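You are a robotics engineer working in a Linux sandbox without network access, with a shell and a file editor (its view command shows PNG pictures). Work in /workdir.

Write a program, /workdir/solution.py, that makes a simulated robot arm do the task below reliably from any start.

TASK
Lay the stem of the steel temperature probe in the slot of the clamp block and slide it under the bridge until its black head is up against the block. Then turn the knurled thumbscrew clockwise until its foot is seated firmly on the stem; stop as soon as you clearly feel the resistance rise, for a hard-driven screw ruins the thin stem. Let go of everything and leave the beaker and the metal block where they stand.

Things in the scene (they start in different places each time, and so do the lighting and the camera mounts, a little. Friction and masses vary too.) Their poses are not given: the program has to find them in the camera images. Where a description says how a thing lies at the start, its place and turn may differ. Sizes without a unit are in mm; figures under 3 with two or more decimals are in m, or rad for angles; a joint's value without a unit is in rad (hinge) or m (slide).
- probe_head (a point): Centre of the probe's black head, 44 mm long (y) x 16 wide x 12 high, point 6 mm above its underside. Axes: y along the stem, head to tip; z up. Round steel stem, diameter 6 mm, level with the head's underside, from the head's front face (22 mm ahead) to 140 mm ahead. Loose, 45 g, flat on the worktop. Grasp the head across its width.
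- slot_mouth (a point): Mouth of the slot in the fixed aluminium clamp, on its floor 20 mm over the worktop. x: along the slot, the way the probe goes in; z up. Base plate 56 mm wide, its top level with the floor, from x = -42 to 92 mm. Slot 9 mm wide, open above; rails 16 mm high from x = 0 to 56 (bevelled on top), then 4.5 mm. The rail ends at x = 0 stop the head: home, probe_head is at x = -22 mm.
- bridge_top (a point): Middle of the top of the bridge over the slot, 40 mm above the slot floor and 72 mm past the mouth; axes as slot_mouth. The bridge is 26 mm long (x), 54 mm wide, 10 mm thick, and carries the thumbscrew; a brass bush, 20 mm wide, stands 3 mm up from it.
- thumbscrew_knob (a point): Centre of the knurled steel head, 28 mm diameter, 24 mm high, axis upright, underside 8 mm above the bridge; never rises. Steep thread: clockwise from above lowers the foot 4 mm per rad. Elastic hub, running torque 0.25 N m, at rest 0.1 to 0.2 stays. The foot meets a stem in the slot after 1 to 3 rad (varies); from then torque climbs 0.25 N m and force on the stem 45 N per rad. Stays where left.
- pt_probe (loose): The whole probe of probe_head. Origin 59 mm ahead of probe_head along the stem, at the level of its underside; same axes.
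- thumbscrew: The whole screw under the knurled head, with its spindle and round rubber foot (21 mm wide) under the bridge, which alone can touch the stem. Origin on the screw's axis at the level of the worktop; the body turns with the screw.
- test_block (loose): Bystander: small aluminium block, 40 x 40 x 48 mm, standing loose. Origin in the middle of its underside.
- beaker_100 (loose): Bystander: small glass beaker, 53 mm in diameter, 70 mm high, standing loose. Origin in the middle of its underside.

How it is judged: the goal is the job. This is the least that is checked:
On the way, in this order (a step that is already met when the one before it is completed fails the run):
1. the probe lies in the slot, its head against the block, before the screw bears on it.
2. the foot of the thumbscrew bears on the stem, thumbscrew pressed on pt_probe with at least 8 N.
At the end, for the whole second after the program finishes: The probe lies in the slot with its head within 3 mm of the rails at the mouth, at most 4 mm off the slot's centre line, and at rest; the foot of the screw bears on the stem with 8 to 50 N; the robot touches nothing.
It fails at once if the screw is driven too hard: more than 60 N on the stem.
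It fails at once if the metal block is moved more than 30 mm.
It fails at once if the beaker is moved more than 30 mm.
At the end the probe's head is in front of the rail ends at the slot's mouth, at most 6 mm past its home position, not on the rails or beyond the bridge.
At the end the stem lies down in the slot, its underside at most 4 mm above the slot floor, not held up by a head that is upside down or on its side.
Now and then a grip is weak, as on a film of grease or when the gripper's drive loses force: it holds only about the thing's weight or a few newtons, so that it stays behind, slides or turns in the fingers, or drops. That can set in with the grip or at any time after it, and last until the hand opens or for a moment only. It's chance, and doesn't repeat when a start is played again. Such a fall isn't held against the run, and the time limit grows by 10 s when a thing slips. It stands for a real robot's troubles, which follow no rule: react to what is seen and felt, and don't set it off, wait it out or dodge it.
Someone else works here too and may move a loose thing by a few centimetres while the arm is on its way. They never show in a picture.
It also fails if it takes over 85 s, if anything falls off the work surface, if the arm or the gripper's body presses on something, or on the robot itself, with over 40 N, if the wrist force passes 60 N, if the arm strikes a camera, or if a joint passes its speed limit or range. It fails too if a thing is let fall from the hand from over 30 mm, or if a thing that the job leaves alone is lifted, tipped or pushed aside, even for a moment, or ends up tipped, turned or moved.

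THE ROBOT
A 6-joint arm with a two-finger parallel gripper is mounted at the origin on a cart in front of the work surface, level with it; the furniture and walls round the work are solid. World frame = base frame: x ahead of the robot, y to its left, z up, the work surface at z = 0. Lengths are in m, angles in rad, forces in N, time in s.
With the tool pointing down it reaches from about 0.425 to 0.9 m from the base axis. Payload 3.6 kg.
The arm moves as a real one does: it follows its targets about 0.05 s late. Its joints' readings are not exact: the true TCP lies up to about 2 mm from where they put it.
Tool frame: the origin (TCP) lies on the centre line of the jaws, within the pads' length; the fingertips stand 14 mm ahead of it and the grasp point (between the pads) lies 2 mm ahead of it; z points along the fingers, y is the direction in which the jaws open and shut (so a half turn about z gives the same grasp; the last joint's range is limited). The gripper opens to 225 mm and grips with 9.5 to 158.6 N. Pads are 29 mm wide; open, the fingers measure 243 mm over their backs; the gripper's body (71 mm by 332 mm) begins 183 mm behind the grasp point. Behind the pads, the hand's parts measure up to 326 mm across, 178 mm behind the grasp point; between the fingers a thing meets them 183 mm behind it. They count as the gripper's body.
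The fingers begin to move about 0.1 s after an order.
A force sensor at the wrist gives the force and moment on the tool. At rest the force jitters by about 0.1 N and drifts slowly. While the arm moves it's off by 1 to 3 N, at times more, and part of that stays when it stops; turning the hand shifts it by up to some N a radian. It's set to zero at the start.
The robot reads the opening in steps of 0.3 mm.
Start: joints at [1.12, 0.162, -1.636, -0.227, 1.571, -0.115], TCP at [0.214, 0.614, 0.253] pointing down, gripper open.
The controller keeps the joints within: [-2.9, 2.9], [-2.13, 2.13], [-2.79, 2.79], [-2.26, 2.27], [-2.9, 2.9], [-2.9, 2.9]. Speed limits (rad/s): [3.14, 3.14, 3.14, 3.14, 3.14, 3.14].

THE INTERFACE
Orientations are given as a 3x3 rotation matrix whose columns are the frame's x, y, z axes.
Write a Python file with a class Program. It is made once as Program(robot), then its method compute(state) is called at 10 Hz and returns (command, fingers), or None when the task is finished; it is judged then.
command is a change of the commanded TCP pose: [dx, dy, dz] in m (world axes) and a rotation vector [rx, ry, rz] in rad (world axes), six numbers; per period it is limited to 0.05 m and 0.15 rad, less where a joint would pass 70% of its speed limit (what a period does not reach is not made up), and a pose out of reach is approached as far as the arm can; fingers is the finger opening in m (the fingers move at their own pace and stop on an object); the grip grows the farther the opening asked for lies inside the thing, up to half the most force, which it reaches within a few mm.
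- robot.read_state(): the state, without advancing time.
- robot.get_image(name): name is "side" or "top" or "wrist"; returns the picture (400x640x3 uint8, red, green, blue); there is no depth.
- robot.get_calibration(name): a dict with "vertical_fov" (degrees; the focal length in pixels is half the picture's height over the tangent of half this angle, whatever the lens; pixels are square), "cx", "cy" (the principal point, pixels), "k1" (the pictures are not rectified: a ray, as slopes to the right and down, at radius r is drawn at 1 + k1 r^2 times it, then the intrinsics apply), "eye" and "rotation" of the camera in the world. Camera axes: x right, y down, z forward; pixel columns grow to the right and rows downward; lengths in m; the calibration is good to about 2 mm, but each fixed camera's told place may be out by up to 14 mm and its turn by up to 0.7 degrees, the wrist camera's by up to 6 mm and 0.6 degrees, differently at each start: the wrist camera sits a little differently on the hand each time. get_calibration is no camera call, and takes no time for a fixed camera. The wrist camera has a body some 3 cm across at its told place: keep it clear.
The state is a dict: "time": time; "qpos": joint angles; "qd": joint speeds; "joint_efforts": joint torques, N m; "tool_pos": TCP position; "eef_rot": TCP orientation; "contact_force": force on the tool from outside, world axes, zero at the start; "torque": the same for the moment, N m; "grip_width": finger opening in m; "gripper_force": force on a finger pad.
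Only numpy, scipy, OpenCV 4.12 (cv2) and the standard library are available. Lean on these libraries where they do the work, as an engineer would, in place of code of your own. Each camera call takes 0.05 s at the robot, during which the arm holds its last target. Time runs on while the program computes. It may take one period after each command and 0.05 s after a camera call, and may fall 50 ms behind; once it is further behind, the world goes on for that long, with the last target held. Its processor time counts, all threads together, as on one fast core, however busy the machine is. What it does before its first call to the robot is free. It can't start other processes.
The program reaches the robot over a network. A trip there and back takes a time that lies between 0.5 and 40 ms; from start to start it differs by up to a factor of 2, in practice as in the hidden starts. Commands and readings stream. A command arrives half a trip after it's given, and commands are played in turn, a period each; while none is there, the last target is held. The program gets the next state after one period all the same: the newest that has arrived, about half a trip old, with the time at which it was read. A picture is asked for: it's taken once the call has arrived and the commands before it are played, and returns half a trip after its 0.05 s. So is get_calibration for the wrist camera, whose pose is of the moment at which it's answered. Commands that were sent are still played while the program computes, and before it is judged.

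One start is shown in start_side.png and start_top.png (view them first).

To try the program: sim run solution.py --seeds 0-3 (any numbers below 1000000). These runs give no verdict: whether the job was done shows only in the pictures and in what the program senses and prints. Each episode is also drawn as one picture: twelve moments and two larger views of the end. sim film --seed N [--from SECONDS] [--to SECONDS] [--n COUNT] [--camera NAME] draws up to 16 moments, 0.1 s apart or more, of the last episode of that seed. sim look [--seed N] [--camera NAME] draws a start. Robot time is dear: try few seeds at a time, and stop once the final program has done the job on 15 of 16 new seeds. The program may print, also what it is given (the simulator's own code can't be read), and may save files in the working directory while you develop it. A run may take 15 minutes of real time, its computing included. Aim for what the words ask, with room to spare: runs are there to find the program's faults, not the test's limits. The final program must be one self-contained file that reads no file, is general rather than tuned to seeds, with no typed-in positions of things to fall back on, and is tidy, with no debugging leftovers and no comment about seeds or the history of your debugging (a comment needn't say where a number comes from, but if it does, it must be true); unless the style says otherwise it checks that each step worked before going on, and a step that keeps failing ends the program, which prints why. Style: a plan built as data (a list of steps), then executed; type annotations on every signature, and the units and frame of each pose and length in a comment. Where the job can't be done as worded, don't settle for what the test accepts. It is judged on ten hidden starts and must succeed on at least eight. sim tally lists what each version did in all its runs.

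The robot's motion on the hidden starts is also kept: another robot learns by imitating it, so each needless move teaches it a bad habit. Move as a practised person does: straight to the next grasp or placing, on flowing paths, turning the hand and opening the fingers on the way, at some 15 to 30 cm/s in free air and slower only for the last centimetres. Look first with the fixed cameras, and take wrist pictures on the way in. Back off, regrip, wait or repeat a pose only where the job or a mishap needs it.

View /workdir/start_side.png

View /workdir/start_top.png

```bash
cd /workdir; ls -la; sim --help; sim run --help; sim look --help; sim film --help; python3 -V; nproc
```

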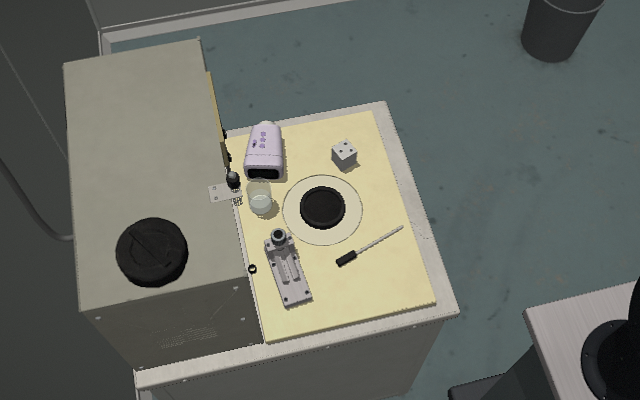

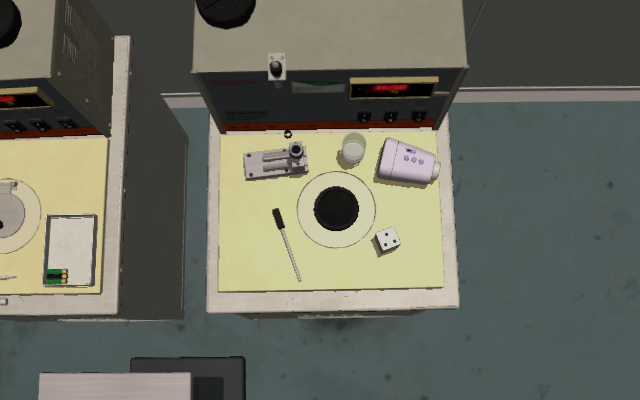

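```text
total 636
drwxr-xr-x  3 agent agent   4096 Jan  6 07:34 .
drwxr-xr-x 23 root  root    4096 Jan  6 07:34 ..
drwxr-xr-x  2 agent agent   4096 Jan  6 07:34 pics
-rw-r--r--  1 agent agent 318262 Jan  1  1970 start_side.png
-rw-r--r--  1 agent agent 317492 Jan  1  1970 start_top.png
usage: sim [-h] {run,look,film,tally} ...

positional arguments:
  {run,look,film,tally}

options:
  -h, --help            show this help message and exit
usage: sim run [-h] [--seeds SEEDS] [--film] program

positional arguments:
  program

options:
  -h, --help     show this help message and exit
  --seeds SEEDS
  --film
usage: sim look [-h] [--seed SEED] [--camera CAMERA]

options:
  -h, --help       show this help message and exit
  --seed SEED
  --camera CAMERA
usage: sim film [-h] [--seed SEED] [--from START] [--to STOP] [--n N]
                [--camera CAMERA]

options:
  -h, --help       show this help message and exit
  --seed SEED
  --from START
  --to STOP
  --n N
  --camera CAMERA
Python 3.13.15
4
```

```bash
cd /workdir; cat > look.py <<'E'
import numpy as np, cv2, pickle, os, time
class Program:
    def __init__(s, robot):
        s.r=robot
    def compute(s, st):
        d={'st':st}
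        for n in ('side','top','wrist'):
            d[n]=s.r.get_image(n); d[n+'_c']=s.r.get_calibration(n)
        print(st); print({k:v for k,v in d.items() if k.endswith('_c')})
        os.makedirs('d',exist_ok=True)
        k=len(os.listdir('d'))
        pickle.dump(d,open(f'd/look_{k}_{os.getpid()}.pk','wb'))
        return None
E
sim run look.py --seeds 0; ls d pics; for s in 1 2 3 4 5 6 7 8; do sim look --seed $s --camera top; done; sim tally
```

```text
seed 0: ran (1.52 s)
  peaks (forces smoothed over 0.04 s; joint_speed as a share of its limit): {'wrist_N': 0.28, 'joint_speed': 0.0}
  printed:
    {'time': 0.0, 'qpos': array([ 1.11968907,  0.16183751, -1.63627493, -0.22642114,  1.57080048,
           -0.11532795]), 'qd': array([ 1.64502784e-03, -7.53285569e-04, -2.77233107e-03, -1.51736198e-03,
           -2.59473341e-03, -7.36109221e-05]), 'joint_efforts': array([ 1.63862517e-02, -5.10538523e+01,  4.58984211e+01, -1.10690198e+01,
           -8.46769221e-03,  9.15317902e-03]), 'tool_pos': array([0.21407427, 0.61347253, 0.25204678]), 'eef_rot': array([[ 3.29504882e-01,  9.44153789e-01, -3.93910839e-04],
           [ 9.44153453e-01, -3.29505100e-01, -8.03638385e-04],
           [-8.88553856e-04, -1.07109508e-04, -9.99999599e-01]]), 'contact_force': array([0., 0., 0.]), 'torque': array([-6.82960168e-05, -9.60946776e-04,  5.81286698e-04]), 'gripper_force': 0.0, 'grip_width': 0.22473100000000001}
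    {'side_c': {'vertical_fov': 32.75911218775852, 'cx': 326.19790426160887, 'cy': 192.4718310370756, 'k1': -0.07774081244101921, 'eye': array([0.61716717, 0.16612563, 1.22848643]), 'rotation': array([[-0.96919143,  0.21487778, -0.12039734],
           [ 0.24629998,  0.84960082, -0.46638479],
           [ 0.00207395, -0.48167   , -0.87635022]])}, 'top_c': {'vertical_fov': 33.602017300341245, 'cx': 323.6832215797424, 'cy': 203.63737759120173, 'k1': -0.0941914654349847, 'eye': array([ 0.23201829, -0.420285  ,  1.36858556]), 'rotation': array([[-0.00311501, -0.98100589,  0.19395294],
           [-0.99999357,  0.00271071, -0.00234988],
           [ 0.0017795 , -0.19395901, -0.98100802]])}, 'wrist_c': {'vertical_fov': 60.10582130471477, 'cx': 324.01045875297507, 'cy': 193.89457363220032, 'k1': -0.07285239893024356, 'eye': array([0.23669224, 0.70324955, 0.53356751]), 'rotation': array([[ 9.44162098e-01, -3.20939793e-01, -7.45357731e-02],
           [-3.29481074e-01, -9.19415231e-01, -2.14750682e-01],
           [ 3.92714451e-04,  2.27317581e-01, -9.73820601e-01]])}}
1 run
d:
look_0_863.pk

pics:
picture: /workdir/pics/look_1.png
picture: /workdir/pics/look_2.png
picture: /workdir/pics/look_3.png
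picture: /workdir/pics/look_4.png
picture: /workdir/pics/look_5.png
picture: /workdir/pics/look_6.png
picture: /workdir/pics/look_7.png
picture: /workdir/pics/look_8.png
version 1, look.py: 1 runs, on seeds 0; peak wrist force 0 N, highest fall 0 mm, largest shift of a thing to be left alone 0 mm
The program as it stands hasn't run.
```

```bash
cd /workdir; python3 -c "
import cv2,numpy as np,pickle,glob
ims=[cv2.imread(f'pics/look_{i}.png') for i in range(1,9)]
print(ims[0].shape)
cr=[cv2.resize(i[20:340,170:490],None,fx=1.5,fy=1.5,interpolation=cv2.INTER_CUBIC) for i in ims]
cv2.imwrite('m.png',np.vstack([np.hstack(cr[:4]),np.hstack(cr[4:])]))
d=pickle.load(open(glob.glob('d/look*')[0],'rb'))
cv2.imwrite('m2.png',np.vstack([d[k][...,::-1] for k in ('side','top','wrist')]))
"
```

View /workdir/m.png

View /workdir/m2.png

```text
(400, 640, 3)
```

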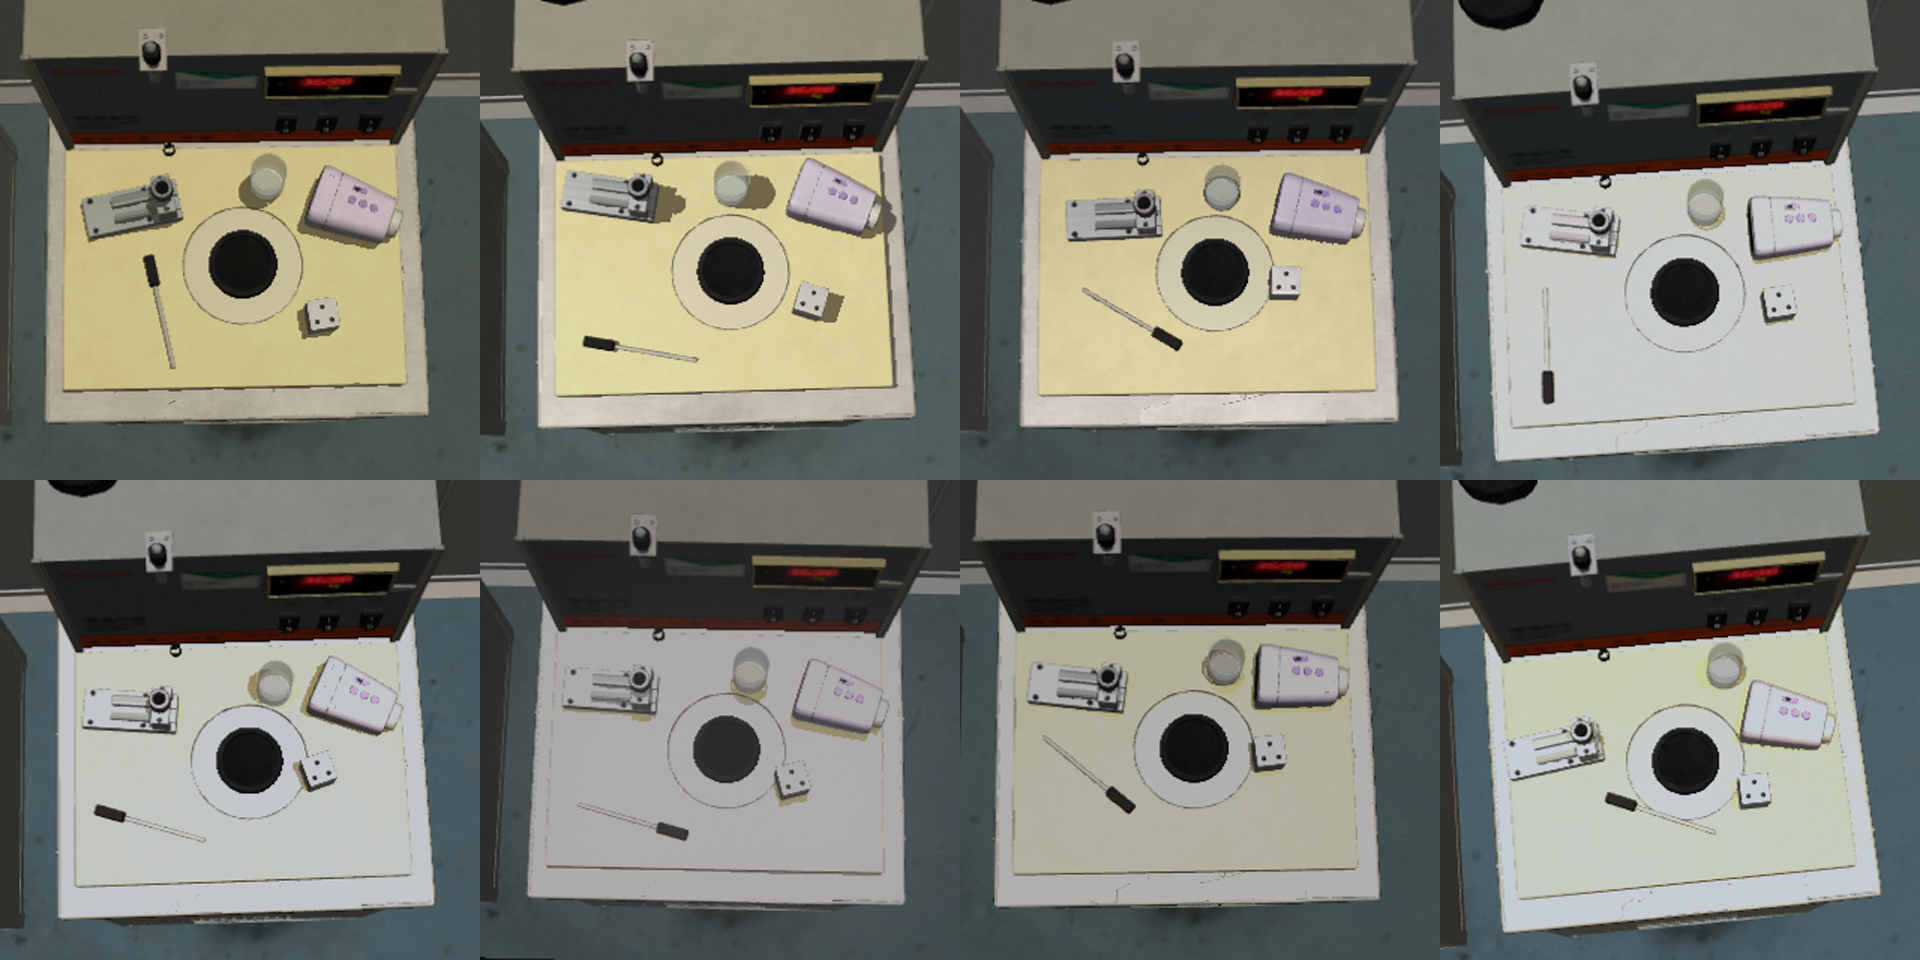

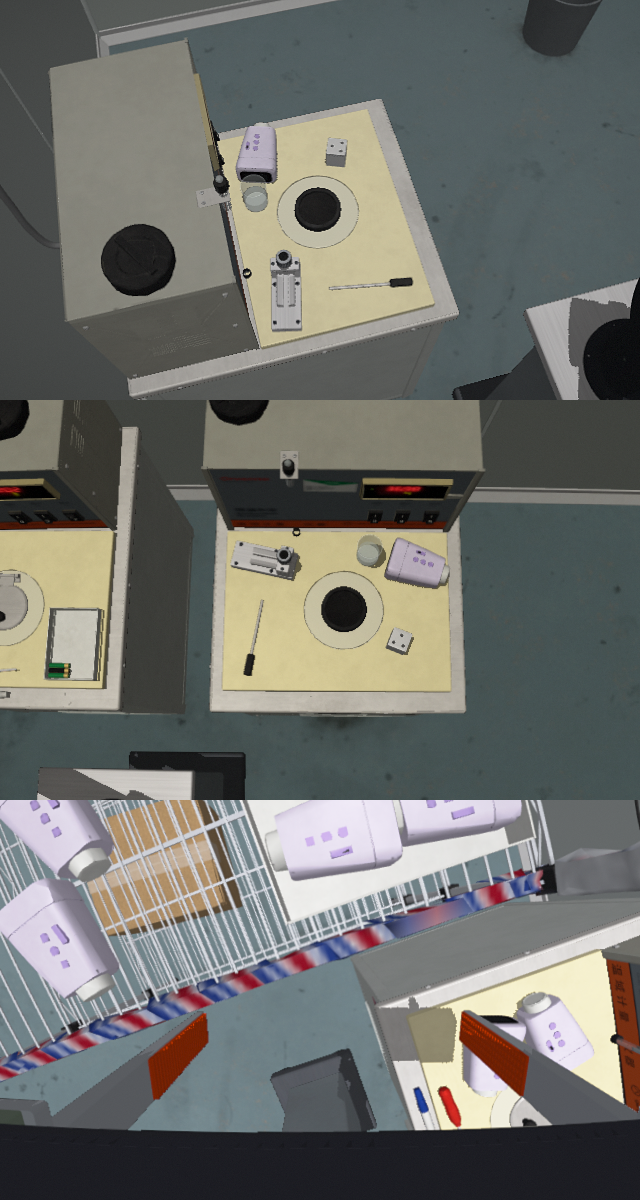

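```bash
cd /workdir; cat > g.py <<'E'
import numpy as np, cv2, pickle, glob
def K(c): return 200/np.tan(np.radians(c['vertical_fov'])/2)
def proj(c,P):
    q=(np.asarray(P,float)-c['eye'])@c['rotation']; s=q[...,:2]/q[...,2:]
    s=s*(1+c['k1']*(s**2).sum(-1,keepdims=True)); return s*K(c)+[c['cx'],c['cy']]
def ray(c,uv):
    d=(np.asarray(uv,float)-[c['cx'],c['cy']])/K(c); s=d.copy()
    for _ in range(10): s=d/(1+c['k1']*(s**2).sum(-1,keepdims=True))
    v=np.concatenate([s,np.ones(s.shape[:-1]+(1,))],-1)@c['rotation'].T
    return v/np.linalg.norm(v,axis=-1,keepdims=True)
def onz(c,uv,z):
    v=ray(c,uv); return c['eye']+v*((z-c['eye'][2])/v[...,2:])
def tri(*a):
    A=np.zeros((3,3));b=np.zeros(3)
    for c,uv in a:
        v=ray(c,uv);M=np.eye(3)-np.outer(v,v);A+=M;b+=M@c['eye']
    return np.linalg.solve(A,b)
def ortho(im,c,x0,x1,y0,y1,z,res):
    xs=np.arange(x1,x0,-res);ys=np.arange(y1,y0,-res)
    X,Y=np.meshgrid(xs,ys,indexing='ij');uv=proj(c,np.stack([X,Y,X*0+z],-1)).astype('f4')
    return cv2.remap(im,uv[...,0],uv[...,1],cv2.INTER_CUBIC)
E
python3 -c "
from g import *
d=pickle.load(open(glob.glob('d/look*')[0],'rb'))
s,t=d['side_c'],d['top_c']
for n,a,b in [('cab top L',(232,293),(202,68)),('cab top R',(187,41),(482,71)),('knobtop',(221,180),(289,65)),('bracket',(229,203),(280,77)),('screw',(284,257),(285,153)),('ring',(246,272),(296,132)),('disc',(318,208),(343,208)),('head',(401,282),(249,264)),('disp',(199,74),(452,80))]:
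  print(n,tri((s,a),(t,b)).round(3))
for uv in [(223,290),(450,291),(226,131),(449,131),(210,312),(466,311),(120,310),(115,130)]: print(uv,onz(t,uv,0).round(3))
print(onz(t,(135,30),0.0))
st=d['st'];w=d['wrist_c'];print(st['eef_rot'].T@(w['eye']-st['tool_pos']),st['eef_rot'].T@w['rotation'])
cv2.imwrite('m.png',np.hstack([cv2.resize(d['side'][20:370,150:470,::-1],None,fx=3,fy=3,interpolation=cv2.INTER_CUBIC),cv2.resize(d['top'][:350,180:500,::-1],None,fx=3,fy=3,interpolation=cv2.INTER_CUBIC)]))
"
```

View /workdir/m.png

```text
cab top L [ 0.672 -0.208  0.3  ]
cab top R [ 0.663 -0.689  0.309]
knobtop [ 0.652 -0.362  0.359]
bracket [ 0.648 -0.345  0.317]
screw [ 0.578 -0.339  0.085]
ring [ 0.65  -0.36   0.004]
disc [ 0.483 -0.458  0.009]
head [ 0.367 -0.264  0.009]
disp [ 0.657 -0.642  0.273]
(223, 290) [ 0.322 -0.216  0.   ]
(450, 291) [ 0.318 -0.684  0.   ]
(226, 131) [ 0.663 -0.213  0.   ]
(449, 131) [ 0.662 -0.695  0.   ]
(210, 312) [ 0.277 -0.19   0.   ]
(466, 311) [ 0.277 -0.715  0.   ]
(120, 310) [ 0.28  -0.003  0.   ]
(115, 130) [0.667 0.03  0.   ]
[9.02831107e-01 5.95867880e-04 0.00000000e+00]
[ 0.09196587 -0.0082573  -0.28160167] [[ 2.49779199e-05 -9.74022278e-01 -2.26452207e-01]
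 [ 9.99999875e-01 -8.88622596e-05  4.92517775e-04]
 [-4.99846340e-04 -2.26452191e-01  9.74022153e-01]]
```

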